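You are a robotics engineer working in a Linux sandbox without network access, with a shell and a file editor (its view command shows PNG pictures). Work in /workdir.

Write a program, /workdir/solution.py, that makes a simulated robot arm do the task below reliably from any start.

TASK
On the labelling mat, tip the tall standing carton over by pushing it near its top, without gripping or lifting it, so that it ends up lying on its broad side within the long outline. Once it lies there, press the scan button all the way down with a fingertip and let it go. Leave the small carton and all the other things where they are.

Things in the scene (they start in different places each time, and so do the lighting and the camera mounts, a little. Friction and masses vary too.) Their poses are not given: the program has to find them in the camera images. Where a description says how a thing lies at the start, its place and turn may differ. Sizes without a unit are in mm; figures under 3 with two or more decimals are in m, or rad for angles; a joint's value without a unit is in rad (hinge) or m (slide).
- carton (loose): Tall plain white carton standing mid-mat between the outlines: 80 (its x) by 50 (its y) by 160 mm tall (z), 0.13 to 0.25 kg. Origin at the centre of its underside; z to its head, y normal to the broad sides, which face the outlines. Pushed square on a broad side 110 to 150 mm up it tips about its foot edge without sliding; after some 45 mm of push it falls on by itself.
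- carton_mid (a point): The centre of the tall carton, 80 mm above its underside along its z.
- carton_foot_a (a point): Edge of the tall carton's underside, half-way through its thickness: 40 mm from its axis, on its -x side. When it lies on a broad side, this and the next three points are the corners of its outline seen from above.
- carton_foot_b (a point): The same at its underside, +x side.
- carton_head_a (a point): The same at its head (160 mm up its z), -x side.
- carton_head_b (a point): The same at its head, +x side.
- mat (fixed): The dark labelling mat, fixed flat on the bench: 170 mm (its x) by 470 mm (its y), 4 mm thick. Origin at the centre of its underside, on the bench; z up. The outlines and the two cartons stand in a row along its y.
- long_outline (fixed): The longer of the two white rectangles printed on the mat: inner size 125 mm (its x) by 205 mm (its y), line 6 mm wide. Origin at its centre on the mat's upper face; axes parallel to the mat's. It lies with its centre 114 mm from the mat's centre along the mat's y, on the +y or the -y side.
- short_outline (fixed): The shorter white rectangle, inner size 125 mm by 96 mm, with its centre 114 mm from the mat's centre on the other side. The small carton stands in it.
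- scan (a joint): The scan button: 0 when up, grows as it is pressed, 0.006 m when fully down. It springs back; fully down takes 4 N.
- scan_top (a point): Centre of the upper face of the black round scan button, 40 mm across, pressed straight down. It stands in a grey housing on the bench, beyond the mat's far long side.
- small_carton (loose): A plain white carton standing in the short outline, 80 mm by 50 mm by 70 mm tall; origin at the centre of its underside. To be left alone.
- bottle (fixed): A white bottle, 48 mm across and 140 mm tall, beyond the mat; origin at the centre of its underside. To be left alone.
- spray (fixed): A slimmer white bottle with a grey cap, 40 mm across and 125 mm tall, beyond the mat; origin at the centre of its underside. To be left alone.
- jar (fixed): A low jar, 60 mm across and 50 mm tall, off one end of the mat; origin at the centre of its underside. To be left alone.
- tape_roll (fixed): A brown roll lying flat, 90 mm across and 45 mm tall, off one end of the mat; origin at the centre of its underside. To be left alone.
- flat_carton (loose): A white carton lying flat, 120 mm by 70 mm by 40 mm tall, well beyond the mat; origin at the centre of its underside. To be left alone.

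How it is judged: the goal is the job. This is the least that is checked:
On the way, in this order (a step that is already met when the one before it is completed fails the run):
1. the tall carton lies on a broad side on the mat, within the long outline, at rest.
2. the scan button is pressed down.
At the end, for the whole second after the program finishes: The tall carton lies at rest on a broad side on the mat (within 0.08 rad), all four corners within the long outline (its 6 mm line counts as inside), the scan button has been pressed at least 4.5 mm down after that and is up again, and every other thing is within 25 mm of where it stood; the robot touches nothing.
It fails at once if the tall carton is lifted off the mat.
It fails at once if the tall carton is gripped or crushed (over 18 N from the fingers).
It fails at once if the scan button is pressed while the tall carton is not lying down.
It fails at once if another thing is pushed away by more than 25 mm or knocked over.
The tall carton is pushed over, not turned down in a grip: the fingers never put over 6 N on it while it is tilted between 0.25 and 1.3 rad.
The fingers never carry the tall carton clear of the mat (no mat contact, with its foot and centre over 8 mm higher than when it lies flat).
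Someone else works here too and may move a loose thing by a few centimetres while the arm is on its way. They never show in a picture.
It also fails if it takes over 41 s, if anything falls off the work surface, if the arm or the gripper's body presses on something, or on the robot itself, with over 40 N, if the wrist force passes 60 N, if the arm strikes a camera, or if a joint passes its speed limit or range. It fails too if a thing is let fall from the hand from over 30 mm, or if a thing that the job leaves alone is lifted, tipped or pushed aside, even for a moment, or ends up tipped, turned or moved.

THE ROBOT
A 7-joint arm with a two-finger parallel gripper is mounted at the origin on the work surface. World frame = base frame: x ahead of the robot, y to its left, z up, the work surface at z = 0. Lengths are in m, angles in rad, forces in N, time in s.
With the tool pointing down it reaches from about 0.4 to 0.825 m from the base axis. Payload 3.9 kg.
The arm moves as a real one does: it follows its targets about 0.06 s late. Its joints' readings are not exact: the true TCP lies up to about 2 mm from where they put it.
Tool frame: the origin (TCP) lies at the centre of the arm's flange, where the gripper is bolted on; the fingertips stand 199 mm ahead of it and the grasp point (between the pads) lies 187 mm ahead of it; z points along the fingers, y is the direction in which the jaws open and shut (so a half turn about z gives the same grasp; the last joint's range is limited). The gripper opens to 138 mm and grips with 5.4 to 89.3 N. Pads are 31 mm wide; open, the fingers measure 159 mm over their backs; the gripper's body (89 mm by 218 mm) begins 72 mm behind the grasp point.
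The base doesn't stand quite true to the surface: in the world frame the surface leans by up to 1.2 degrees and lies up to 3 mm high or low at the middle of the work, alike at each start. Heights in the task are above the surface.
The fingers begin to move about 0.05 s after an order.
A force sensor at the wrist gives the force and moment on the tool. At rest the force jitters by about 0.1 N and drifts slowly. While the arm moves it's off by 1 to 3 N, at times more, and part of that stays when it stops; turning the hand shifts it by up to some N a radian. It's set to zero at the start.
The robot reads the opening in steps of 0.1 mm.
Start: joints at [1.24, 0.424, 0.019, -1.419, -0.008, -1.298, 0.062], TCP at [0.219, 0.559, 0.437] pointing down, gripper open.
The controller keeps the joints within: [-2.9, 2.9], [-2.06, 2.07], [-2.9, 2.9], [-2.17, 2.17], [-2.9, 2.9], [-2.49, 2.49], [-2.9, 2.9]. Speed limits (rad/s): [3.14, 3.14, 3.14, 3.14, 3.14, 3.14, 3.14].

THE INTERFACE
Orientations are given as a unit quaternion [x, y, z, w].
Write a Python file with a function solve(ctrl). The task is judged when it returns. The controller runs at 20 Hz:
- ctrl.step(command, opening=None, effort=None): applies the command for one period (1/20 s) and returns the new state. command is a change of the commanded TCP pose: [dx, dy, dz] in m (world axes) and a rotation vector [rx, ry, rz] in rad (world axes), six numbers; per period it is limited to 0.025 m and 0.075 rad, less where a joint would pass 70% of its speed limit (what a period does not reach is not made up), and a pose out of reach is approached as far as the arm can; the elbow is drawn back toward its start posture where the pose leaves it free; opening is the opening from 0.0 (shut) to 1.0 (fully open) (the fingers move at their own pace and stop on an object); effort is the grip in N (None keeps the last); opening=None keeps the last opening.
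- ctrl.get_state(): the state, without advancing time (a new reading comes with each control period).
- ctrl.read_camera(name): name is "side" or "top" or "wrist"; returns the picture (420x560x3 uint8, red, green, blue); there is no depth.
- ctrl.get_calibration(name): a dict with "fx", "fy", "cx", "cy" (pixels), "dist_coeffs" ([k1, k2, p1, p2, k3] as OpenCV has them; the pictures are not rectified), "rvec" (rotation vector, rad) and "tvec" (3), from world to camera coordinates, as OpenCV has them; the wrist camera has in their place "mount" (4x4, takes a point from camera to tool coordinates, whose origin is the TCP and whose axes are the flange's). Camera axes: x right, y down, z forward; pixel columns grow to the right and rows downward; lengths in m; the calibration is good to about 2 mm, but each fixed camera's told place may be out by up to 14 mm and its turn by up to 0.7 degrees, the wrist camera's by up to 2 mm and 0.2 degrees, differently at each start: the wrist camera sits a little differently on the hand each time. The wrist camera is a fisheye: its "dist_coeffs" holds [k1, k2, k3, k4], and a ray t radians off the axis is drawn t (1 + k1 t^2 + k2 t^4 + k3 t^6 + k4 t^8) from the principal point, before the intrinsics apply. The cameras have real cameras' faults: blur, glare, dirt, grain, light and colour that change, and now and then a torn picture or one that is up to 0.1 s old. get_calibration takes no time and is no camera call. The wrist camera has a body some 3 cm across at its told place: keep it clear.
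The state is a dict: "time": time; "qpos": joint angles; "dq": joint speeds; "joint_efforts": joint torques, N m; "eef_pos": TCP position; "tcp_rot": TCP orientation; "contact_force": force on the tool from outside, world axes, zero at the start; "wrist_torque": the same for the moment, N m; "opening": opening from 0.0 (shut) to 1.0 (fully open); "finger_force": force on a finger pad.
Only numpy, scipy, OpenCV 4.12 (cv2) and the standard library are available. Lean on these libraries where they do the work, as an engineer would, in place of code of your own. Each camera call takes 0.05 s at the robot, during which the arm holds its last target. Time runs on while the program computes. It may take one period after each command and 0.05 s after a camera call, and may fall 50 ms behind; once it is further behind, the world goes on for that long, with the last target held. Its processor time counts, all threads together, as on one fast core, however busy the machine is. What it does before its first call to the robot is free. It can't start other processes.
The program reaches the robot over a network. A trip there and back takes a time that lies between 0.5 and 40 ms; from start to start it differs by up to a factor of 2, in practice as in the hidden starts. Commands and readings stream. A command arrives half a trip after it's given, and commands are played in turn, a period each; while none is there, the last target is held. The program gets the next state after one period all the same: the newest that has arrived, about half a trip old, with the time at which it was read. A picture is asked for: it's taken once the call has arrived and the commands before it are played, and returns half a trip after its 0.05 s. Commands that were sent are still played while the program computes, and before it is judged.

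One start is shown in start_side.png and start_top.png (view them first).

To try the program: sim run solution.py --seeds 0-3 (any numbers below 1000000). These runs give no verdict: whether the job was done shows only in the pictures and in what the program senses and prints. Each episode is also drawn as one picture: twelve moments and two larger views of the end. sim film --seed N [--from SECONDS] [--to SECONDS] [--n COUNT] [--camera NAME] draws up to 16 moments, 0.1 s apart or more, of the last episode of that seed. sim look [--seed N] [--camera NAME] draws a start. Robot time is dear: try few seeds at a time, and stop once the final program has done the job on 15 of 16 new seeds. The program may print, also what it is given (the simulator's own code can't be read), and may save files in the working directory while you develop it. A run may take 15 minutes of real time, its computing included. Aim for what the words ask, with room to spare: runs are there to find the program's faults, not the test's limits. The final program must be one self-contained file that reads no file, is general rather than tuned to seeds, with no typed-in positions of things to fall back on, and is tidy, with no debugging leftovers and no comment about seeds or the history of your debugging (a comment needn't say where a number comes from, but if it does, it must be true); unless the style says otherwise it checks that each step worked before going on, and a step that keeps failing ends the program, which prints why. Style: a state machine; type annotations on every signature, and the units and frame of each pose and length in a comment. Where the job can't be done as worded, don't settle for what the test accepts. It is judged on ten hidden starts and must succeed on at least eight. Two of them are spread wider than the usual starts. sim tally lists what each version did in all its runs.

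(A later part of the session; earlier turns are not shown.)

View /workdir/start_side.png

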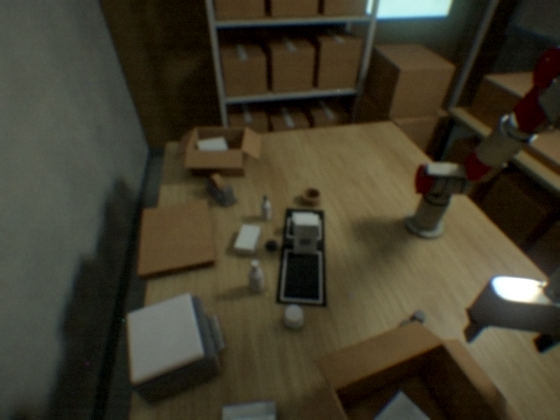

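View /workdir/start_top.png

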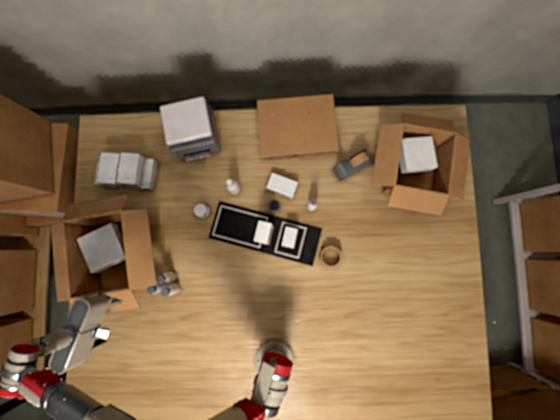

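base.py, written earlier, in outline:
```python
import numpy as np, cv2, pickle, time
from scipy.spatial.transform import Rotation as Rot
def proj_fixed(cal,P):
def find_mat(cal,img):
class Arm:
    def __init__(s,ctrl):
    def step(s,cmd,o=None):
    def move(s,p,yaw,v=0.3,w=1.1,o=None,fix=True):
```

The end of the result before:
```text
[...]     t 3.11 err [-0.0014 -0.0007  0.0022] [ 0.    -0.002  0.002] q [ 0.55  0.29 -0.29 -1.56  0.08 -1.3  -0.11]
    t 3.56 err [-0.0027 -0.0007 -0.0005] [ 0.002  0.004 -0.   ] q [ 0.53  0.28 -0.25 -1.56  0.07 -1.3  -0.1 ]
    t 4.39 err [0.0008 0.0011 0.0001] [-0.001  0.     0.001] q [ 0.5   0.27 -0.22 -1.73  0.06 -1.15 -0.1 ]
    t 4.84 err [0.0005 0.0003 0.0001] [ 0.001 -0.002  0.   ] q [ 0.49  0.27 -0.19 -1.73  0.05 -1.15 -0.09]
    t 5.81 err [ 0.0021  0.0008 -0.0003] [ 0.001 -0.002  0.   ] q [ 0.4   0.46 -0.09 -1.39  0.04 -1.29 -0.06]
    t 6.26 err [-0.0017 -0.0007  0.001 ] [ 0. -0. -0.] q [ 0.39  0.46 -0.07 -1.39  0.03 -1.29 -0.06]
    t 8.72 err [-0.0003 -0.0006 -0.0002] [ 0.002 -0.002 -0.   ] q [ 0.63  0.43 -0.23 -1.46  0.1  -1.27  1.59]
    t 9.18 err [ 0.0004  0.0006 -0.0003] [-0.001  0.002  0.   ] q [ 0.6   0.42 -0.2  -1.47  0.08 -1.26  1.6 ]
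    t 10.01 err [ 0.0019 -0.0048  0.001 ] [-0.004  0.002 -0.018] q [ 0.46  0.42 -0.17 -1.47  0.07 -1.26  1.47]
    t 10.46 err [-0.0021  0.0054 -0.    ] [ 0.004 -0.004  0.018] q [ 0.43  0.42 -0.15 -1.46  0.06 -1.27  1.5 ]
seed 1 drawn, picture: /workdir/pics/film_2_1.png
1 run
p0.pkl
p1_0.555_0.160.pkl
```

```bash
cd /workdir; python3 -c "
from base import *
L=pickle.load(open('d/p1_0.555_0.160.pkl','rb'))
im=[l[4][...,::-1] for l in L if l[0]!='start']
print([(l[0],l[1]) for l in L])
cv2.imwrite('m.png',np.vstack([np.hstack(im[:3]),np.hstack(im[3:6]),np.hstack(im[6:9])]))
cv2.imwrite('m2.png',np.vstack([cv2.resize(im[i][40:280,100:460],None,fx=3,fy=3,interpolation=cv2.INTER_CUBIC) for i in (3,5)]))"
```

View /workdir/m.png

View /workdir/m2.png

View /workdir/pics/film_2_1.png

```text
[('start', 'top'), ('start', 'side'), ('A', 'wrist'), ('A', 'top'), ('A', 'side'), ('B', 'wrist'), ('C', 'wrist'), ('D', 'wrist'), ('D', 'top'), ('D', 'side'), ('E', 'wrist')]
```

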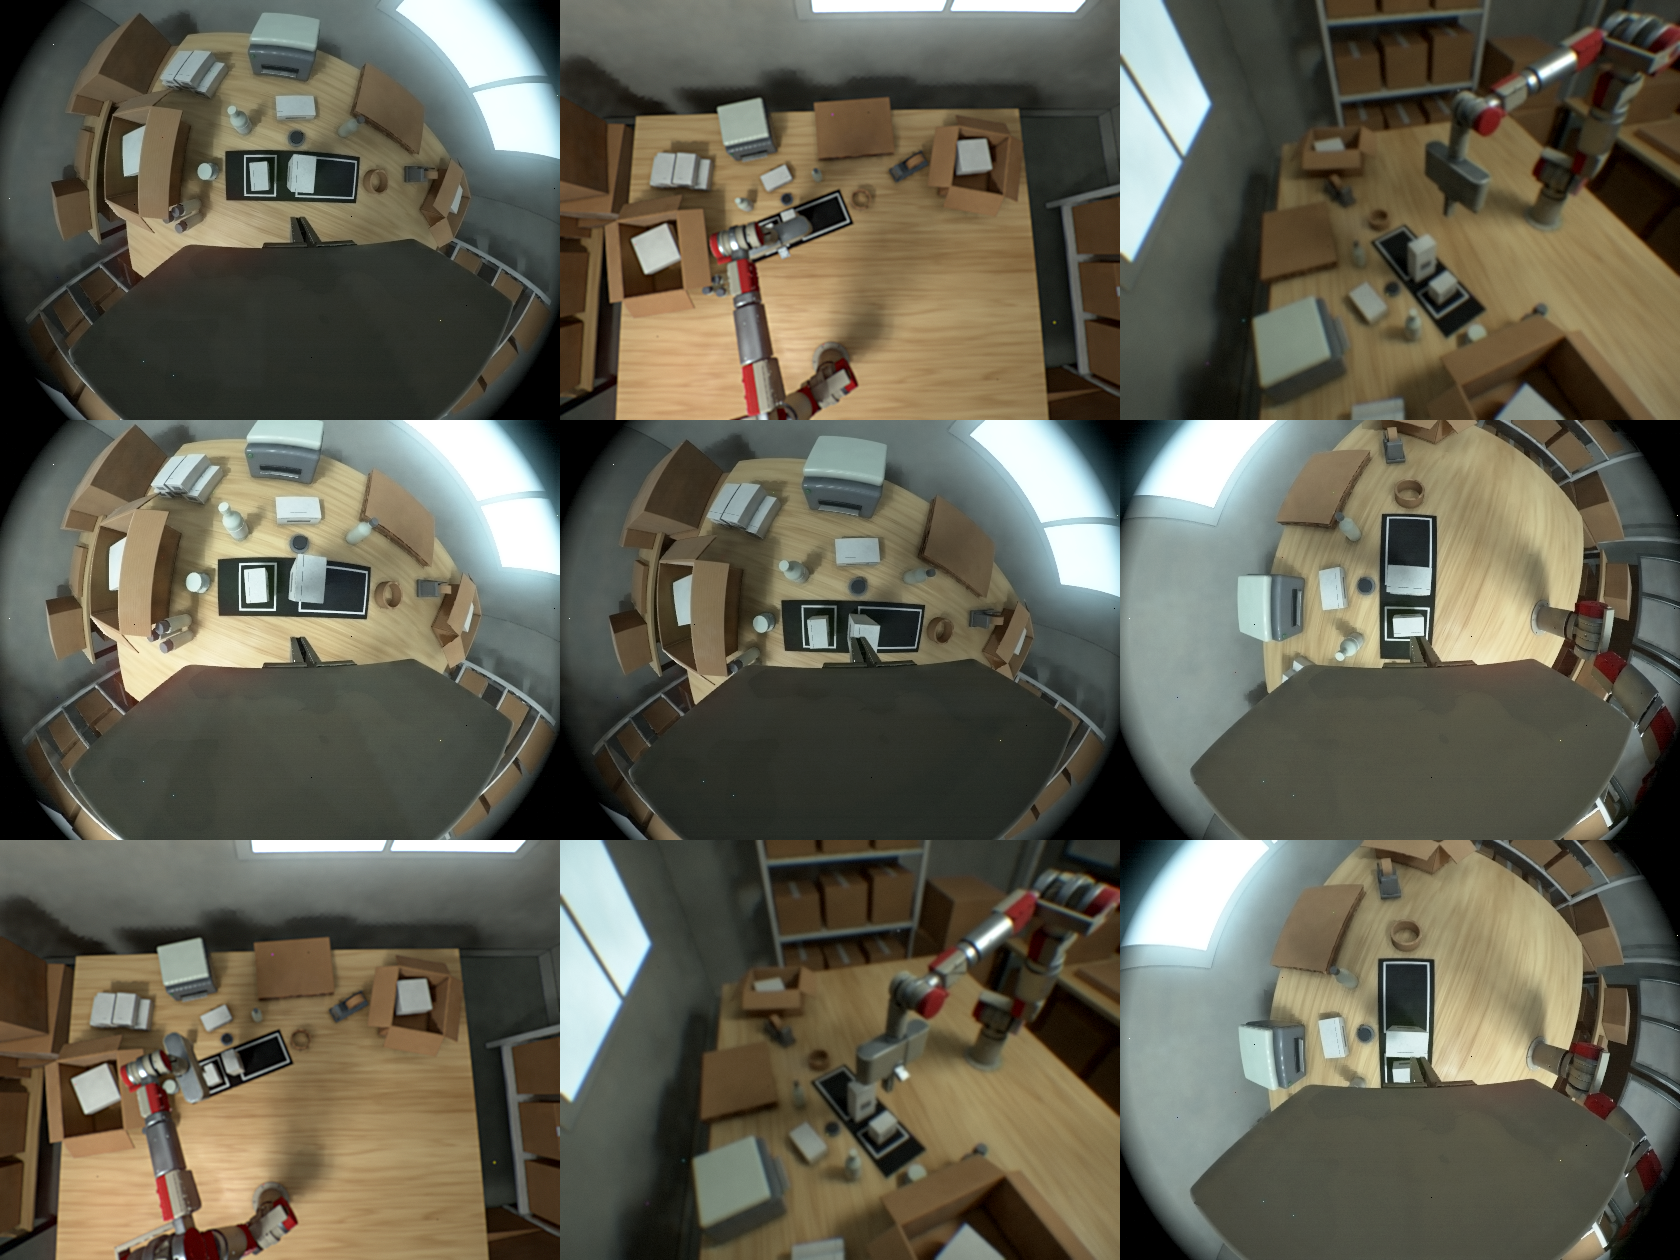

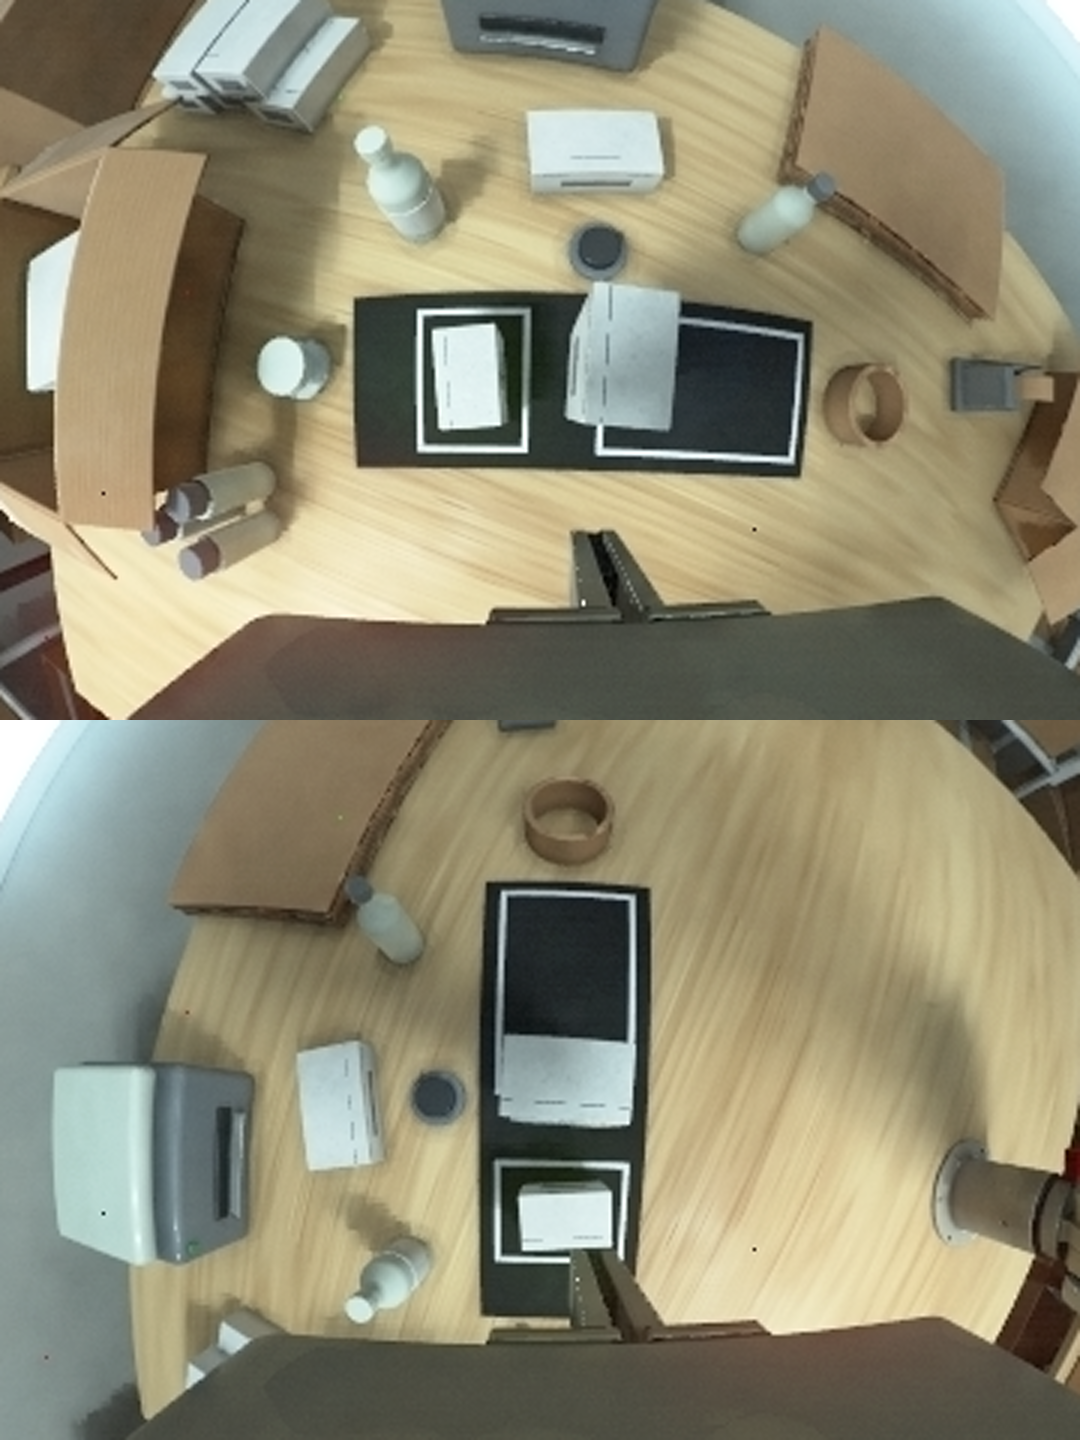

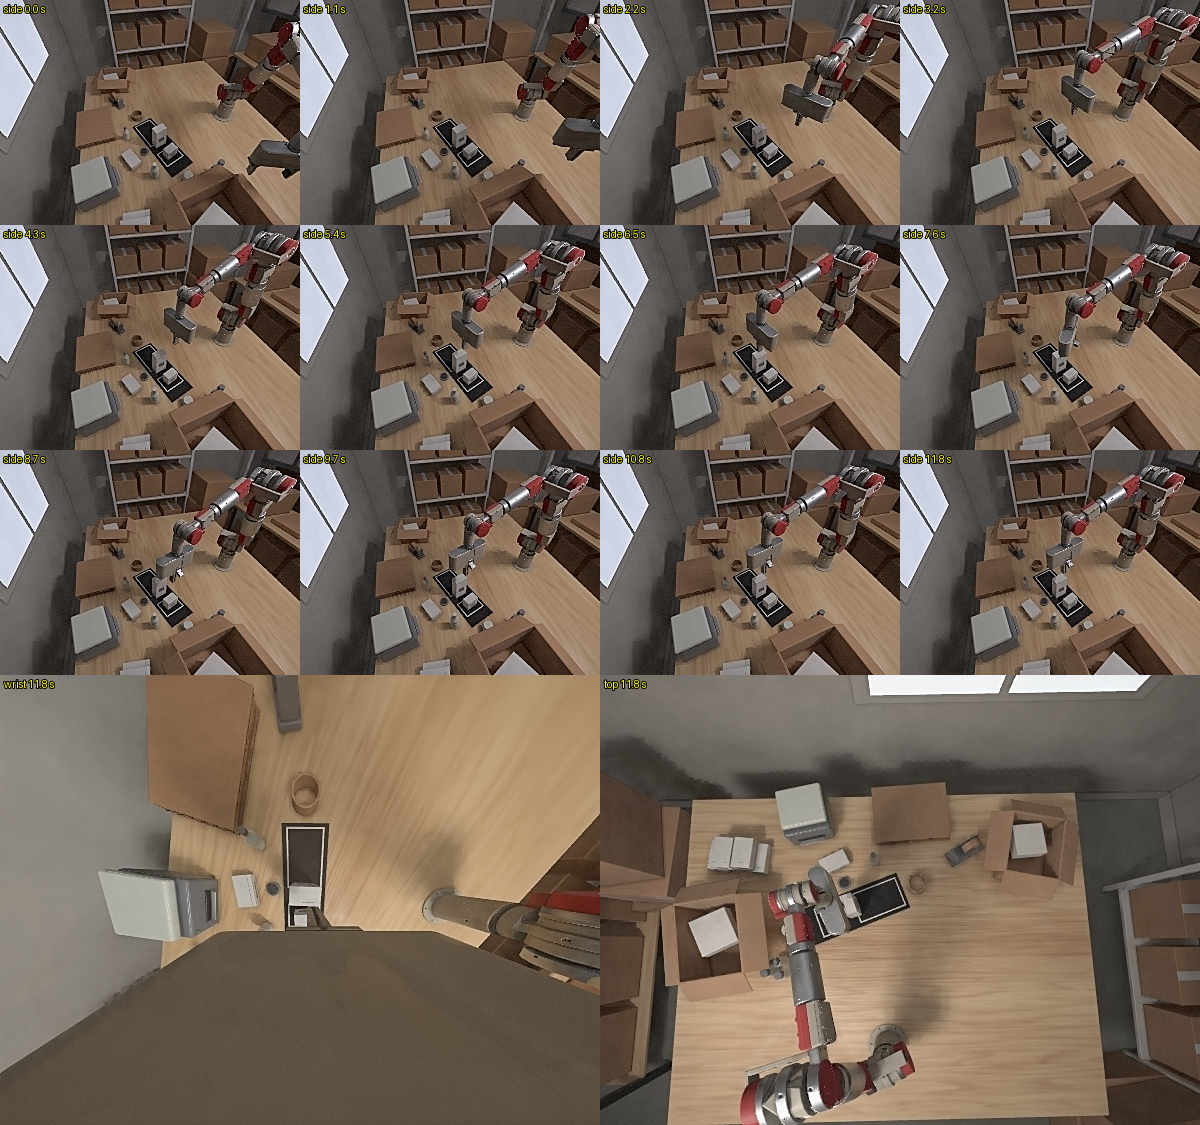

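```bash
cd /workdir; for s in $(seq 10 33); do sim look --seed $s --camera top; done | tail -1; cat > lay.py <<'E'
from base import *
cal=pickle.load(open('d/p0.pkl','rb'))['top'][0]
T=[]
for i in range(8,32):
    im=cv2.imread(f'pics/look_{i}.png'); m,x,y,yaw=find_mat(cal,im); print(i+2,round(m,2),round(x,3),round(y,3),round(np.degrees(yaw)))
    u=np.array([np.cos(yaw),np.sin(yaw),0]); far=np.array([u[1],-u[0],0]); far*=np.sign(far[0]); left=np.cross([0,0,1],far)
    V,U=np.meshgrid(np.arange(0.33,-0.13,-0.0017),np.arange(0.36,-0.36,-0.0017),indexing='ij')
    P=np.array([x,y,0.004])+V[...,None]*far+U[...,None]*left
    uv=proj_fixed(cal,P).astype(np.float32); T.append(cv2.remap(im,uv[...,0],uv[...,1],cv2.INTER_CUBIC))
cv2.imwrite('m.png',np.vstack([np.hstack(T[i:i+4]) for i in range(0,24,4)]))
E
python3 lay.py
```

View /workdir/m.png

```text
picture: /workdir/pics/look_31.png
10 1.32 0.54 0.015 252
11 0.61 0.485 0.045 69
12 1.21 0.56 0.11 255
13 1.16 0.49 0.08 258
14 1.04 0.49 -0.095 105
15 1.1 0.505 0.14 66
16 1.08 0.48 -0.115 264
17 1.26 0.51 -0.02 81
18 0.94 0.5 0.005 69
19 1.26 0.51 0.1 69
20 1.17 0.505 -0.015 90
21 1.21 0.465 0.09 72
22 0.88 0.51 -0.115 96
23 1.06 0.52 -0.05 249
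24 1.54 0.54 -0.075 267
25 1.0 0.56 -0.125 264
26 1.17 0.57 -0.095 96
27 1.2 0.46 -0.13 261
28 1.28 0.455 0.07 246
29 1.41 0.575 -0.08 258
30 1.41 0.475 -0.07 96
31 1.09 0.465 0.0 267
32 0.98 0.48 0.155 81
33 1.33 0.585 -0.085 255
```

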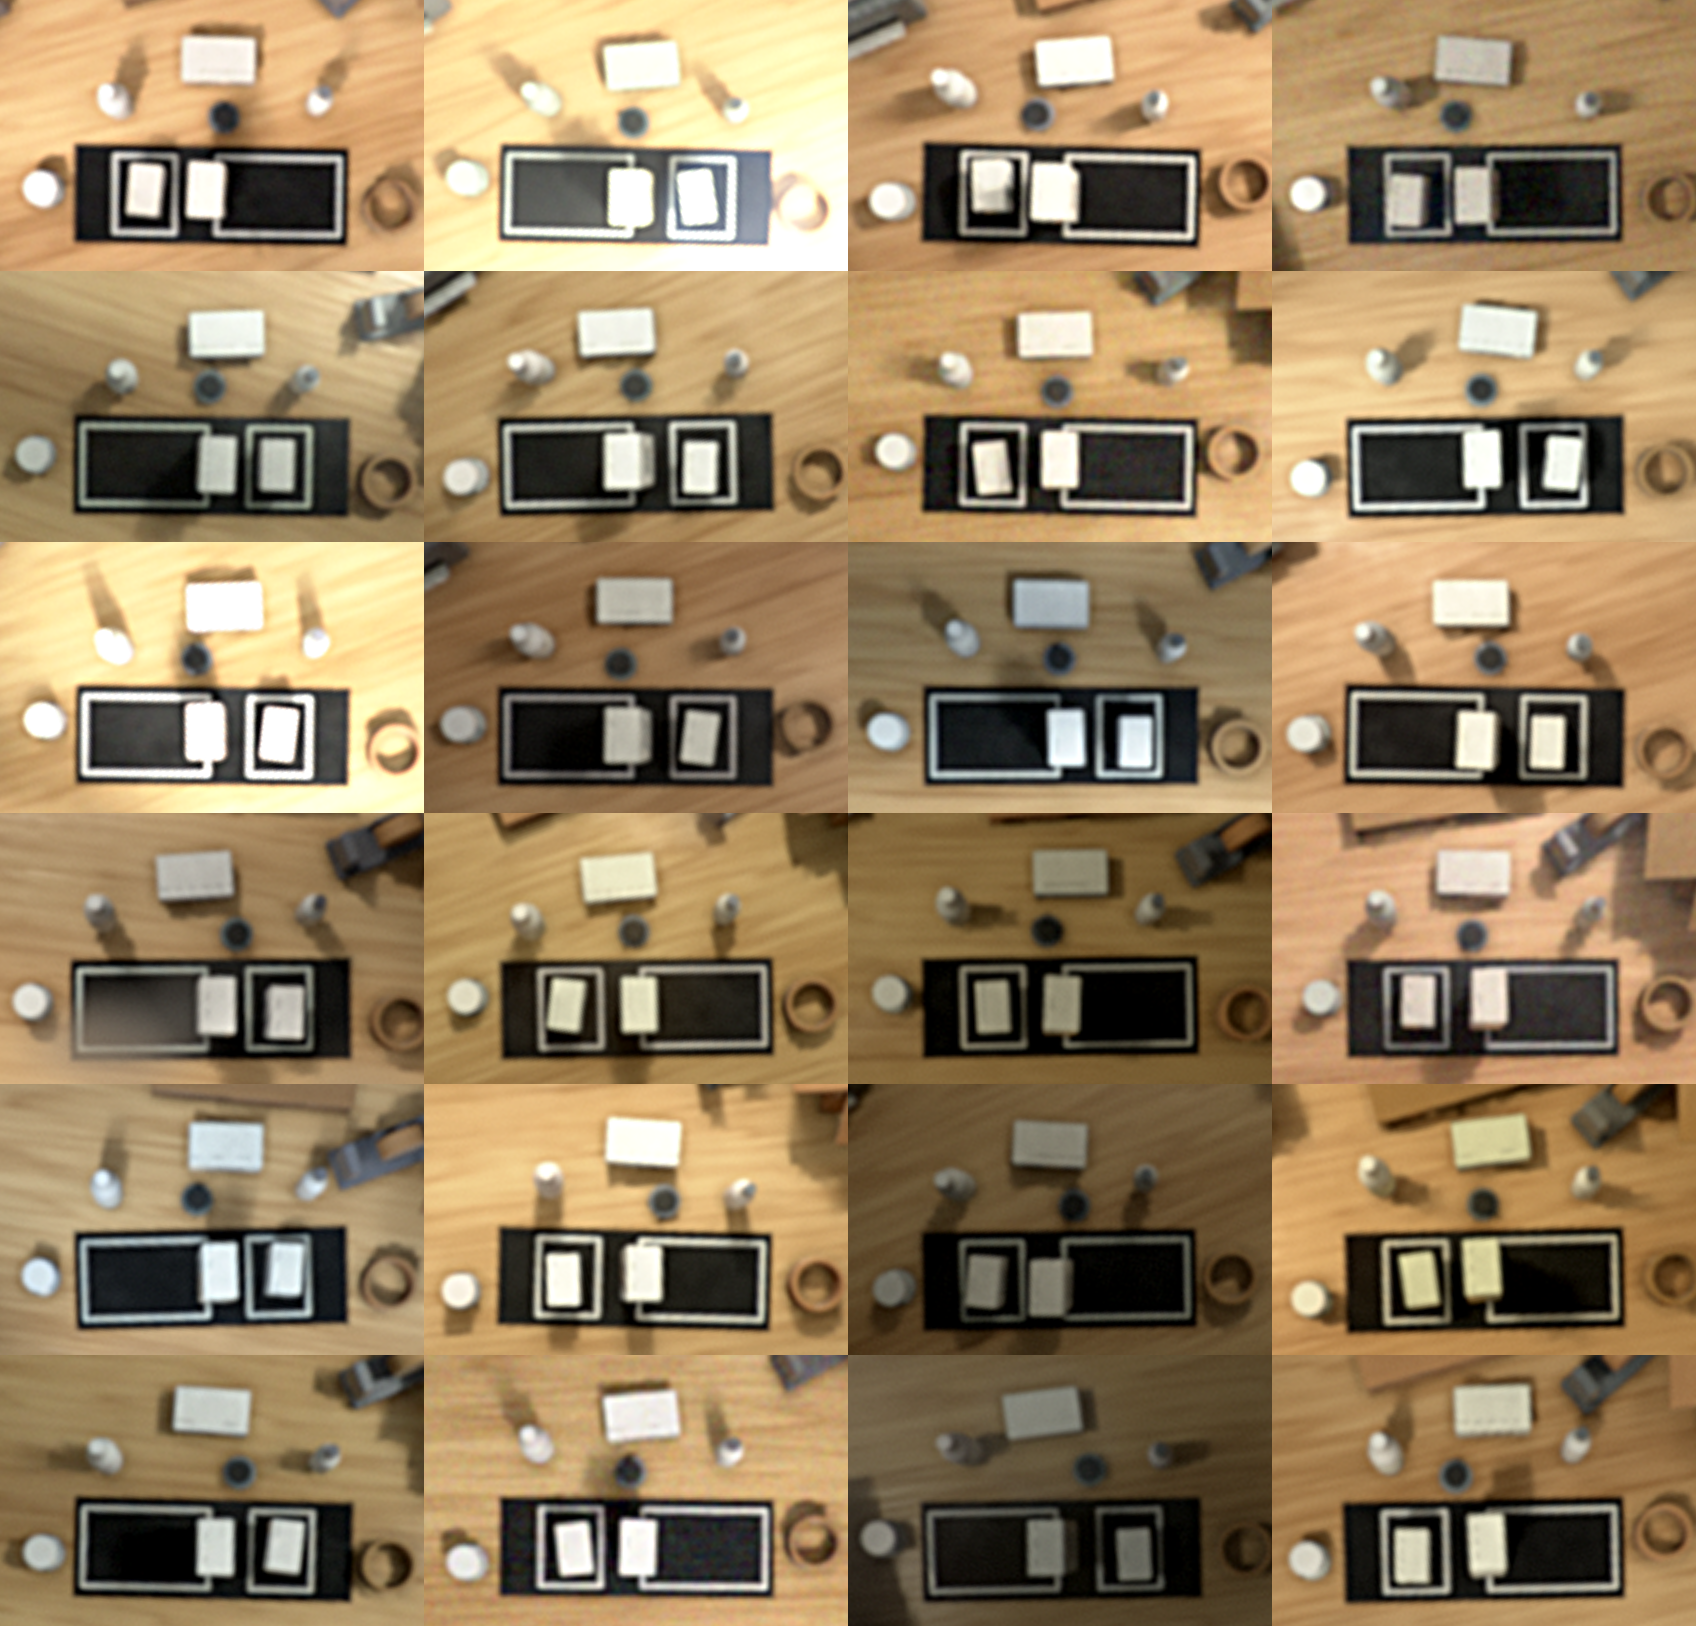

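```bash
cd /workdir; cat > solution.py <<'E'
"""Tip the tall carton into the long outline, then press the scan button.

Units are m, rad, N and s throughout. Frames:
  world  the robot's base frame, z up.
  mat    origin at the centre of the mat's upper face, x along the mat towards
         the long outline, y across it, z up.
  tool   origin at the TCP, z along the fingers, y along the jaws' travel.
The hand always points down with its fingers shut; its yaw is the heading of
tool x in the world frame.
"""
from __future__ import annotations

from collections import Counter
from dataclasses import dataclass
from enum import Enum, auto
from itertools import product
from typing import Any, Callable

import cv2
import numpy as np
from scipy.ndimage import gaussian_filter1d
from scipy.optimize import least_squares
from scipy.spatial import ConvexHull
from scipy.spatial.transform import Rotation

Array = np.ndarray

# Scene: sizes and offsets in m, along the mat frame's axes.
MAT_HALF = np.array([0.235, 0.085])
MAT_THICKNESS = 0.004
LINE_WIDTH = 0.006
LONG_CENTRE = np.array([0.114, 0.0])
LONG_HALF = np.array([0.1025, 0.0625])      # inner size
SHORT_CENTRE = -LONG_CENTRE
SHORT_HALF = np.array([0.048, 0.0625])      # inner size
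STANDING = np.array([0.050, 0.080, 0.160])  # the tall carton before the push
LYING = np.array([0.160, 0.080, 0.050])     # and after it
BUTTON_RADIUS = 0.020
BUTTON_TRAVEL = 0.006

# Robot.
PERIOD = 0.05            # s
FINGER_LENGTH = 0.199    # m, TCP to fingertips along tool z
FINGER_HALF_X = 0.0155   # m, half the shut fingers' extent along tool x
FINGER_HALF_Y = 0.0105   # m, the same along tool y
BUMP_FORCE = 20.0        # N, an unplanned contact

# Plan: heights are the fingertips', in m along mat z.
TRANSIT_HEIGHT = 0.31
LOOK_HEIGHT = 0.23
PUSH_HEIGHT = 0.132
PUSH_STROKE = 0.060      # m past the carton's broad side
PUSH_SPEED = 0.05        # m/s, peak
PRESS_SPEED = 0.008      # m/s
PRESS_FORCE = 8.0        # N, twice what the button's spring takes
MAX_FAILURES = 3         # of any one state


class StepFailed(Exception):
    """A step's check did not pass; the message says why."""


# ---------------------------------------------------------------- geometry

@dataclass(frozen=True)
class Pose:
    """Takes points (m) from a child frame to its parent frame."""
    pos: Array
    rot: Rotation

    def apply(self, points: Array) -> Array:
        return points @ self.rot.as_matrix().T + self.pos

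    def to_local(self, points: Array) -> Array:
        return (points - self.pos) @ self.rot.as_matrix()

    @property
    def yaw(self) -> float:
        """Heading (rad) of the child's x axis in the parent frame."""
        axis = self.rot.apply([1.0, 0.0, 0.0])
        return float(np.arctan2(axis[1], axis[0]))


@dataclass(frozen=True)
class Box:
    """A carton resting on the mat."""
    size: Array    # m, along its own x, y, z
    centre: Array  # m, mat x and y
    yaw: float     # rad, of its own x from mat x

    def point(self, offset: Array) -> Array:
        """Mat x, y (m) of offsets (m) from the centre along the box's own x, y."""
        return self.centre + turn(offset, self.yaw)

    def footprint(self) -> Array:
        """The four corners seen from above: m, mat x and y."""
        return self.point(np.array([[1, 1], [1, -1], [-1, -1], [-1, 1]]) * self.size[:2] / 2)

    def silhouette(self, eye: Array) -> Array:
        """The eight corners cast on the mat (m, mat x, y) from `eye` (m, mat frame)."""
        foot = self.footprint()
        return np.vstack([foot, eye[:2] + (foot - eye[:2]) * eye[2] / (eye[2] - self.size[2])])


def turn(xy: Array, angle: float) -> Array:
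    """Plane vectors turned by `angle` (rad)."""
    cos, sin = np.cos(angle), np.sin(angle)
    return xy @ np.array([[cos, sin], [-sin, cos]])


def at_height(xy: Array, z: float) -> Array:
    """Plane points (m) given a height (m) in the same frame."""
    return np.concatenate([xy, np.full(xy.shape[:-1] + (1,), z)], axis=-1)


def grid(low: Array, high: Array, cell: float) -> Array:
    """Plane points (m), `cell` (m) apart; columns run along x and rows along y."""
    return np.stack(np.meshgrid(*(np.arange(a, b + cell / 2, cell) for a, b in zip(low, high))), -1)


def inside(xy: Array, centre: Array | float, half: Array) -> Array:
    """How far (m) plane points lie within an axis-parallel rectangle; negative outside."""
    return np.min(half - np.abs(xy - centre), axis=-1)


def outline_samples(corners: Array, spacing: float) -> tuple[Array, Array]:
    """Points (m) about `spacing` (m) apart on the corners' hull, and their outward normals."""
    hull = ConvexHull(corners)
    points, normals = [], []
    for (a, b), equation in zip(corners[hull.simplices], hull.equations):
        count = int(np.linalg.norm(b - a) / spacing)
        points.append(np.linspace(a, b, count + 2)[1:-1])
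        normals.append(np.tile(equation[:2], (count, 1)))
    return np.vstack(points), np.vstack(normals)


def rectangle(centre: Array | float, half: Array) -> Array:
    """Corners (m) of an axis-parallel rectangle."""
    return centre + np.array([[1, 1], [1, -1], [-1, -1], [-1, 1]]) * half


# -------------------------------------------------------------- perception

@dataclass(frozen=True)
class View:
    """A picture and the camera that took it."""
    image: Array          # float32, red, green, blue
    pose: Pose            # camera frame to world
    calibration: dict[str, Any]

    def sample(self, points: Array) -> Array:
        """The colours at a two-dimensional array of world points (m)."""
        cal = self.calibration
        matrix = np.array([[cal["fx"], 0, cal["cx"]], [0, cal["fy"], cal["cy"]], [0, 0, 1.0]])
        project = cv2.fisheye.projectPoints if "mount" in cal else cv2.projectPoints
        local = self.pose.to_local(points).reshape(-1, 1, 3)
        pixels = project(local, np.zeros(3), np.zeros(3), matrix, np.asarray(cal["dist_coeffs"], float))[0]
        pixels = pixels.reshape(points.shape[:-1] + (2,)).astype(np.float32)
        return cv2.remap(self.image, pixels, None, cv2.INTER_LINEAR, borderMode=cv2.BORDER_REPLICATE)


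def brightness(colours: Array) -> Array:
    """Log brightness, so that contrasts hardly depend on the lighting."""
    return np.log(colours.mean(axis=-1) + 20.0)


def whiteness(colours: Array) -> Array:
    """Log of the weakest colour, which sets white apart from wood as well as from the mat."""
    return np.log(colours.min(axis=-1) + 20.0)


def trace(view: View, plane: Pose, points: Array, normals: Array, reach: float,
          feature: Callable[[Array], Array], order: int) -> tuple[Array, Array]:
    """Seek, within `reach` (m) along each normal, a fall (order 1) or a ridge (order 2).

    Points are in m, x and y of `plane`. Returns the points found and their contrasts.
    """
    step, blur, pad = 0.0005, 4.0, 12  # m, steps, steps
    count = round(reach / step) + pad
    offsets = np.arange(-count, count + 1) * step
    lines = points[:, None] + offsets[:, None] * normals[:, None]
    profiles = feature(view.sample(plane.apply(at_height(lines, 0.0))))
    response = -gaussian_filter1d(profiles, blur, order=order)[:, pad:-pad] * (2.5 * blur) ** order
    return lines[np.arange(len(points)), response.argmax(axis=1) + pad], response.max(axis=1)


def spot_mat(view: View, around: Array, span: float, yaws: Array) -> Pose:
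    """The mat's rough pose in the world, by template matching.

    Its centre is sought within `span` (m) of `around` (m, world x, y), at the given yaws (rad).
    """
    cell, radius = 0.005, 0.28  # m
    ground = grid(around - span - radius, around + span + radius, cell)
    picture = brightness(view.sample(at_height(ground, MAT_THICKNESS)))
    window = grid(np.full(2, -radius), np.full(2, radius), cell)
    matches = []
    for yaw in yaws:
        xy = turn(window, -yaw)
        depth = inside(xy, 0.0, MAT_HALF)
        bench = (depth < 0) & (depth > -0.02)
        bare = (depth > 0) & ((np.abs(xy[..., 1]) > 0.072) | (xy[..., 0] < -0.175))
        bare |= (inside(xy, LONG_CENTRE, LONG_HALF) > 0.007) & (xy[..., 0] > 0.05)
        template = (bench / bench.sum() - bare / bare.sum()).astype(np.float32)
        _, score, _, cell_xy = cv2.minMaxLoc(cv2.matchTemplate(picture, template, cv2.TM_CCORR))
        matches.append((score, yaw, cell_xy))
    score, yaw, cell_xy = max(matches)
    if score < 0.3:
        raise StepFailed(f"no mat in the picture (contrast {score:.2f})")
    centre = around - span + np.array(cell_xy) * cell
    return Pose(at_height(centre, MAT_THICKNESS), Rotation.from_euler("z", yaw))


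def fit_mat(view: View, rough: Pose) -> Pose:
    """The mat's pose in the world, with its height and lean, from the two printed outlines."""
    samples = [outline_samples(rectangle(centre, half + LINE_WIDTH / 2), 0.006)
               for centre, half in ((LONG_CENTRE, LONG_HALF), (SHORT_CENTRE, SHORT_HALF))]
    points, normals = (np.vstack(part) for part in zip(*samples))
    spread = np.array([0.03, 0.03, 0.005, 0.01, 0.01, 0.1])  # m and rad, about the rough pose
    noise = 0.001  # m

    def pose(change: Array) -> Pose:
        return Pose(rough.pos + change[:3], Rotation.from_rotvec(change[3:]) * rough.rot)

    def misses(change: Array, seen: Array, keep: Array) -> Array:
        eye, far = pose(change).to_local(view.pose.pos), pose(change).to_local(seen)
        hits = eye[:2] + (far[:, :2] - eye[:2]) * eye[2] / (eye[2] - far[:, 2:])
        return np.sum((hits - points) * normals, axis=1)[keep]

    change = np.zeros(6)
    for reach in (0.012, 0.006, 0.004):
        found, contrast = trace(view, pose(change), points, normals, reach, brightness, 2)
        seen = pose(change).apply(at_height(found, 0.0))
        keep = contrast > 0.35 * np.percentile(contrast, 75)
        change = least_squares(lambda c: np.r_[misses(c, seen, keep) / noise, c / spread],
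                               change, loss="cauchy", x_scale=spread).x
    share = np.sum(np.abs(misses(change, seen, keep)) < 2 * noise) / len(points)
    if share < 0.55:
        raise StepFailed(f"only {share:.0%} of the outlines match the picture")
    return pose(change)


def spot_box(view: View, mat: Pose, size: Array, around: Array) -> Box:
    """The placing near `around` (m, mat x, y) whose silhouette covers most white on the mat."""
    cell, span = 0.003, 0.056  # m
    xy = grid(-MAT_HALF, MAT_HALF, cell)
    picture = whiteness(view.sample(mat.apply(at_height(xy, 0.0))))
    bare = inside(xy, 0.0, MAT_HALF) > 0.004
    for centre, half in ((LONG_CENTRE, LONG_HALF), (SHORT_CENTRE, SHORT_HALF)):
        bare &= np.abs(inside(xy, centre, half + LINE_WIDTH / 2)) > LINE_WIDTH
    dark, white = np.percentile(picture[bare], [35, 95])
    votes = (np.clip(2 * (picture - dark) / max(white - dark, 0.1) - 1, -1, 1) * bare).astype(np.float32)
    eye = mat.to_local(view.pose.pos)

    def cover(box: Box) -> float:
        cells = np.round((box.silhouette(eye) + MAT_HALF) / cell * 16).astype(np.int32)
        mask = cv2.fillConvexPoly(np.zeros_like(votes), cv2.convexHull(cells), 1.0, shift=4)
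        return float(np.vdot(mask, votes))

    centres = grid(around - span, around + span, 0.008).reshape(-1, 2)
    best = max((Box(size, c, yaw) for c, yaw in product(centres, (-0.25, 0.0, 0.25))), key=cover)
    centres = grid(best.centre - 0.006, best.centre + 0.006, 0.003).reshape(-1, 2)
    yaws = best.yaw + np.linspace(-0.25, 0.25, 11)
    return max((Box(size, c, yaw) for c, yaw in product(centres, yaws)), key=cover)


def find_box(view: View, mat: Pose, size: Array, around: Array) -> tuple[Box, float]:
    """A white box of `size` (m) near `around` (m, mat x, y), and the share of its outline seen."""
    eye = mat.to_local(view.pose.pos)
    rough = spot_box(view, mat, size, around)
    spread = np.array([0.01, 0.01, 0.1, 0.001])  # x, y (m), yaw (rad), glow round the edges (m)
    noise = 0.0012  # m

    def box(change: Array) -> Box:
        return Box(size, rough.centre + change[:2], rough.yaw + change[2])

    def misses(change: Array, found: Array) -> Array:
        sides = ConvexHull(box(change).silhouette(eye)).equations
        return np.max(found @ sides[:, :2].T + sides[:, 2], axis=1) - change[3]

    change = np.zeros(4)
    for reach in (0.010, 0.007):
        points, normals = outline_samples(box(change).silhouette(eye), 0.004)
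        found, contrast = trace(view, mat, points, normals, reach, whiteness, 1)
        found = found[contrast > 0.15]
        change = least_squares(lambda c: np.r_[misses(c, found) / noise, c / spread],
                               change, loss="cauchy", x_scale=spread).x
    return box(change), float(np.sum(np.abs(misses(change, found)) < 2.5 * noise) / len(points))


def find_button(view: View, mat: Pose, around: Array, span: Array) -> Array:
    """Where the sight line to the button's centre crosses the height of `around`.

    `around` and the result are in m, mat frame; the search covers `span` (m) along x and y.
    """
    cell, radius = 0.001, 0.04  # m
    xy = grid(around[:2] - span - radius, around[:2] + span + radius, cell)
    picture = brightness(view.sample(mat.apply(at_height(xy, around[2]))))
    distance = np.linalg.norm(grid(np.full(2, -radius), np.full(2, radius), cell), axis=-1)
    disc, ring = distance < BUTTON_RADIUS, (distance > BUTTON_RADIUS) & (distance < radius)
    template = (ring / ring.sum() - disc / disc.sum()).astype(np.float32)
    _, score, _, cell_xy = cv2.minMaxLoc(cv2.matchTemplate(picture, template, cv2.TM_CCORR))
    if score < 0.25:
        raise StepFailed(f"no scan button in the picture (contrast {score:.2f})")
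    return at_height(around[:2] - span + np.array(cell_xy) * cell, around[2])


# ------------------------------------------------------------------- robot

class Robot:
    """Smooth, force-guarded fingertip moves, and pictures taken at rest."""

    def __init__(self, ctrl: Any) -> None:
        self.ctrl = ctrl
        self.state = ctrl.get_state()
        self.target = self.tip       # m, world: where the fingertips are told to be
        self.yaw = self.tool.yaw     # rad, world: the yaw the hand is told to have

    @property
    def tool(self) -> Pose:
        """The measured tool frame in the world."""
        return Pose(np.array(self.state["eef_pos"]), Rotation.from_quat(self.state["tcp_rot"]))

    @property
    def tip(self) -> Array:
        """The measured fingertips: m, world."""
        return self.tool.apply(np.array([0.0, 0.0, FINGER_LENGTH]))

    @property
    def force(self) -> Array:
        """Force on the tool: N, world axes."""
        return np.array(self.state["contact_force"])

    def step(self, shift: Array, spin: float = 0.0) -> None:
        """One period: shift the target (m, world) and turn it about the vertical (rad)."""
        self.state = self.ctrl.step(np.r_[shift, 0.0, 0.0, spin], opening=0.0, effort=10.0)
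        self.target = self.target + shift
        self.yaw += spin

    def wait(self, duration: float) -> Array:
        """Hold still for `duration` (s); returns the mean force meanwhile (N, world axes)."""
        forces = []
        for _ in range(round(duration / PERIOD)):
            self.step(np.zeros(3))
            forces.append(self.force)
        return np.mean(forces, axis=0)

    def move(self, tip: Array, yaw: float | None = None, speed: float = 0.25,
             limit: float = BUMP_FORCE) -> None:
        """Go straight to `tip` (m, world) and `yaw` (rad, world) at a peak `speed` (m/s).

        Stops and fails if the force on the tool changes by more than `limit` (N).
        """
        shift, spin = tip - self.target, 0.0 if yaw is None else yaw - self.yaw
        length = np.linalg.norm(shift)
        duration = max(np.pi / 2 * max(length / speed, abs(spin) / 1.3), 2.6 * np.sqrt(length), 0.2)
        before = self.force
        for share in np.diff(-np.cos(np.linspace(0, np.pi, int(np.ceil(duration / PERIOD)) + 1))) / 2:
            self.step(share * shift, share * spin)
            if np.linalg.norm(self.force - before) > limit:
                raise StepFailed("the hand met something on its way")

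    def settle(self) -> None:
        """Wait until the arm is at rest, and make up any way it has lost."""
        for _ in range(3):
            recent = []
            while len(recent) < 5 or (np.ptp(recent[-5:], axis=0).max() > 0.001 and len(recent) < 20):
                self.step(np.zeros(3))
                recent.append(self.tip)
            goal, yaw = self.target, self.yaw
            lost_yaw = (yaw - self.tool.yaw + np.pi) % (2 * np.pi) - np.pi
            if np.linalg.norm(goal - self.tip) < 0.003 and abs(lost_yaw) < 0.02:
                return
            self.target, self.yaw = self.tip, yaw - lost_yaw
            self.move(goal, yaw)
        raise StepFailed("the arm does not reach its target")

    def camera_offset(self, yaw: float) -> Array:
        """From the fingertips to the wrist camera, level (m, world), at a hand `yaw` (rad)."""
        x, y = np.asarray(self.ctrl.get_calibration("wrist")["mount"])[:2, 3]
        return at_height(turn(np.array([x, -y]), yaw), 0.0)

    def look(self, name: str) -> View:
        """The median of three pictures, which drops a torn one and lessens the grain."""
        image = np.median([self.ctrl.read_camera(name) for _ in range(3)], axis=0).astype(np.float32)
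        self.state = self.ctrl.get_state()
        cal = self.ctrl.get_calibration(name)
        if "mount" in cal:
            mount = np.asarray(cal["mount"])
            pose = Pose(self.tool.apply(mount[:3, 3]), self.tool.rot * Rotation.from_matrix(mount[:3, :3]))
        else:
            rot = Rotation.from_rotvec(np.ravel(cal["rvec"])).inv()
            pose = Pose(-rot.apply(np.ravel(cal["tvec"])), rot)
        return View(image, pose, cal)


# ----------------------------------------------------------- state machine

class State(Enum):
    FIND_MAT = auto()
    SURVEY = auto()
    AIM = auto()
    PUSH = auto()
    INSPECT = auto()
    AIM_AT_BUTTON = auto()
    PRESS = auto()
    DONE = auto()


class Job:
    """One method per state; each checks its own result and returns the next state."""

    mat: Pose      # mat frame to world
    carton: Box    # the tall carton as last seen
    button: Array  # m, mat frame: centre of the button's upper face

    def __init__(self, ctrl: Any) -> None:
        self.robot = Robot(ctrl)

    def run(self) -> None:
        # State: (what it does, where to take up again if it fails).
        table: dict[State, tuple[Callable[[], State], State]] = {
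            State.FIND_MAT: (self.find_mat, State.FIND_MAT),
            State.SURVEY: (self.survey, State.SURVEY),
            State.AIM: (self.aim, State.AIM),
            State.PUSH: (self.push, State.INSPECT),
            State.INSPECT: (self.inspect, State.INSPECT),
            State.AIM_AT_BUTTON: (self.aim_at_button, State.AIM_AT_BUTTON),
            State.PRESS: (self.press, State.AIM_AT_BUTTON),
        }
        failures: Counter[State] = Counter()
        state = State.FIND_MAT
        while state is not State.DONE:
            action, fallback = table[state]
            try:
                state = action()
            except StepFailed as why:
                failures[state] += 1
                self.report(f"{state.name} failed: {why}")
                self.rise()
                if failures[state] >= MAX_FAILURES:
                    self.report(f"giving up: {state.name} keeps failing")
                    return
                state = fallback
        self.report("done")

    def report(self, message: str) -> None:
        print(f"[{self.robot.state['time']:5.1f} s] {message}")

    def on_mat(self, xy: Array, height: float) -> Array:
        """World point (m) of mat x, y and a height (m) above the mat."""
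        return self.mat.apply(at_height(xy, height))

    def rise(self) -> None:
        """Take the fingertips straight up, clear of everything on the bench."""
        x, y, z = self.robot.target
        self.robot.move(np.array([x, y, max(z, LOOK_HEIGHT)]), limit=np.inf)

    def look_down_on(self, xy: Array, height: float = LOOK_HEIGHT, turned: float = 0.0) -> View:
        """A wrist picture from above mat x, y (m), the hand `turned` (rad) from mat x."""
        yaw = self.mat.yaw + turned
        self.robot.move(self.on_mat(xy, height) - self.robot.camera_offset(yaw), yaw, speed=0.4)
        self.robot.settle()
        return self.robot.look("wrist")

    def see_carton(self, view: View, size: Array, around: Array) -> Box:
        box, share = find_box(view, self.mat, size, around)
        self.report(f"carton {np.round(box.centre*1e3,1)} {np.degrees(box.yaw):.1f} share {share:.2f}")
        if share < 0.5:
            raise StepFailed(f"only {share:.0%} of the carton's outline matches the picture")
        return box

    def find_mat(self) -> State:
        """Find the mat anywhere in reach with the top camera, and leave the start upwards."""
        view = self.robot.look("top")
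        self.mat = spot_mat(view, np.array([0.55, 0.0]), 0.4, np.radians(np.arange(-180, 180, 4)))
        self.robot.move(at_height(self.robot.target[:2], TRANSIT_HEIGHT))
        return State.SURVEY

    def survey(self) -> State:
        """Measure the mat, the standing carton and the button from above the mat."""
        view = self.look_down_on(np.zeros(2), 0.27)
        rough = spot_mat(view, self.mat.pos[:2], 0.06, self.mat.yaw + np.radians(np.arange(-6, 7, 1.5)))
        self.mat = fit_mat(view, rough)
        self.report(f"mat {self.mat.pos.round(4)} {self.mat.rot.as_euler('xyz', degrees=True).round(1)}")
        self.carton = self.see_carton(view, STANDING, np.zeros(2))
        far_side = -np.sign(self.mat.to_local(np.zeros(3))[1])
        self.button = find_button(view, self.mat, np.array([0.0, far_side * 0.16, 0.02]), np.array([0.12, 0.055]))
        self.report(f"button {self.button.round(4)}")
        return State.AIM

    def aim(self) -> State:
        """Lower the fingers behind the carton, squarely, and see that it is still there."""
        view = self.look_down_on(self.carton.centre, 0.20, self.carton.yaw)
        self.carton = self.see_carton(view, STANDING, self.carton.centre)
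        behind = self.carton.point(np.array([-0.075, 0.0]))
        self.robot.move(self.on_mat(behind, PUSH_HEIGHT), self.mat.yaw + self.carton.yaw)
        self.robot.settle()
        self.see_carton(self.robot.look("wrist"), STANDING, self.carton.centre)
        return State.PUSH

    def push(self) -> State:
        reach = PUSH_STROKE - STANDING[0] / 2 - FINGER_HALF_X
        self.robot.move(self.on_mat(self.carton.point(np.array([reach, 0.0])), PUSH_HEIGHT), speed=PUSH_SPEED)
        self.robot.wait(0.3)
        return State.INSPECT

    def inspect(self) -> State:
        view = self.look_down_on(LONG_CENTRE, 0.20)
        self.carton = self.see_carton(view, LYING, LONG_CENTRE)
        self.report(f"margin {inside(self.carton.footprint(), LONG_CENTRE, LONG_HALF).min():.4f}")
        return State.AIM_AT_BUTTON

    def aim_at_button(self) -> State:
        view = self.look_down_on(self.button[:2], 0.17)
        self.button = find_button(view, self.mat, self.button, np.full(2, 0.02))
        self.report(f"button {self.button.round(4)}")
        return State.PRESS

    def press(self) -> State:
        robot = self.robot
        robot.move(self.on_mat(self.button[:2], 0.15))
        robot.move(self.on_mat(self.button[:2], 0.05), speed=0.15)
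        robot.settle()
        robot.look("wrist")
        rest = robot.wait(0.2)
        while (robot.force - rest)[2] < PRESS_FORCE and self.mat.to_local(robot.target)[2] > 0:
            robot.step(np.array([0.0, 0.0, -PRESS_SPEED * PERIOD]))
        robot.wait(0.3)
        self.rise()
        return State.DONE


def solve(ctrl: Any) -> None:
    cv2.setNumThreads(1)
    Job(ctrl).run()
E
cat > rec.py <<'E'

_solve=solve
class _Rec:
    def __init__(s,c): s.c=c; s.steps=[]; s.pics=[]
    def step(s,cmd,**k):
        st=s.c.step(cmd,**k); s.steps.append((np.array(cmd),st)); return st
    def __getattr__(s,n): return getattr(s.c,n)
def solve(ctrl):
    import pickle
    r=_Rec(ctrl); look=Robot.look
    def lk(self,name):
        v=look(self,name); r.pics.append((self.state['time'],name,v.image.astype(np.uint8),v.pose.pos,v.pose.rot.as_quat(),v.calibration)); return v
    Robot.look=lk
    try: _solve(r)
    finally:
        Robot.look=look
        k=ctrl.get_calibration('top')['tvec']; n=f'd/r_{abs(k[0])*1e5:05.0f}_{len(r.steps)}.pkl'; print(n)
        pickle.dump((r.steps,r.pics),open(n,'wb'))
E
cat > t1.py <<'E'
from solution import *
import pickle,time
L=pickle.load(open('d/p1_0.555_0.160.pkl','rb'))
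def mk(l):
    _,n,cal,st,im=l
    if n=='wrist':
        T=Pose(st['eef_pos'],Rotation.from_quat(st['tcp_rot'])); m=cal['mount']; p=Pose(T.apply(m[:3,3]),T.rot*Rotation.from_matrix(m[:3,:3]))
    else:
        r=Rotation.from_rotvec(cal['rvec']).inv(); p=Pose(-r.apply(cal['tvec']),r)
    return View(im.astype(np.float32),p,cal)
cv2.setNumThreads(1)
t=time.time(); m0=spot_mat(mk(L[0]),np.array([0.55,0]),0.4,np.radians(np.arange(-180,180,4))); print(m0.pos,m0.yaw,time.time()-t)
for l in L:
    if l[1]!='wrist': continue
    v=mk(l); t=time.time()
    r=spot_mat(v,m0.pos[:2],0.06,m0.yaw+np.radians(np.arange(-6,7,1.5))); t1=time.time(); m=fit_mat(v,r); t2=time.time()
    b,s=find_box(v,m,STANDING,np.zeros(2)); t3=time.time()
    bt=find_button(v,m,np.array([0,.16,.02]),np.array([.12,.055]))
    print(l[0],m.pos.round(4),m.rot.as_euler('xyz',degrees=True).round(1),b.centre.round(4),round(b.yaw,3),round(s,2),bt,np.diff([t,t1,t2,t3,time.time()]).round(2))
E
python3 t1.py
```

```text
[0.555 0.16  0.004] -1.1868238913561444 0.21448755264282227
A [0.5656 0.1392 0.007 ] [  0.1   0.6 -70.2] [0.0016 0.0062] -0.037 0.99 [0.002 0.124 0.02 ] [0.02 0.02 0.03 0.01]
B [0.5651 0.1383 0.0059] [ -0.9   0.7 -70.1] [0.0008 0.0038] -0.044 0.98 [0.001 0.123 0.02 ] [0.02 0.02 0.03 0.01]
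C [0.5651 0.1404 0.0059] [ -0.2   0.6 -70.3] [0.0013 0.0061] -0.048 0.76 [0.001 0.127 0.02 ] [0.02 0.02 0.04 0.01]
D [0.5649 0.141  0.0063] [ -0.3   0.2 -70.3] [0.0023 0.0056] -0.036 0.85 [0.002 0.125 0.02 ] [0.02 0.02 0.03 0.01]
E [0.5654 0.1477 0.0023] [ -0.7  -2.  -70. ] [0.0093 0.003 ] -0.025 0.65 [0.006 0.126 0.02 ] [0.02 0.02 0.04 0.01]
```

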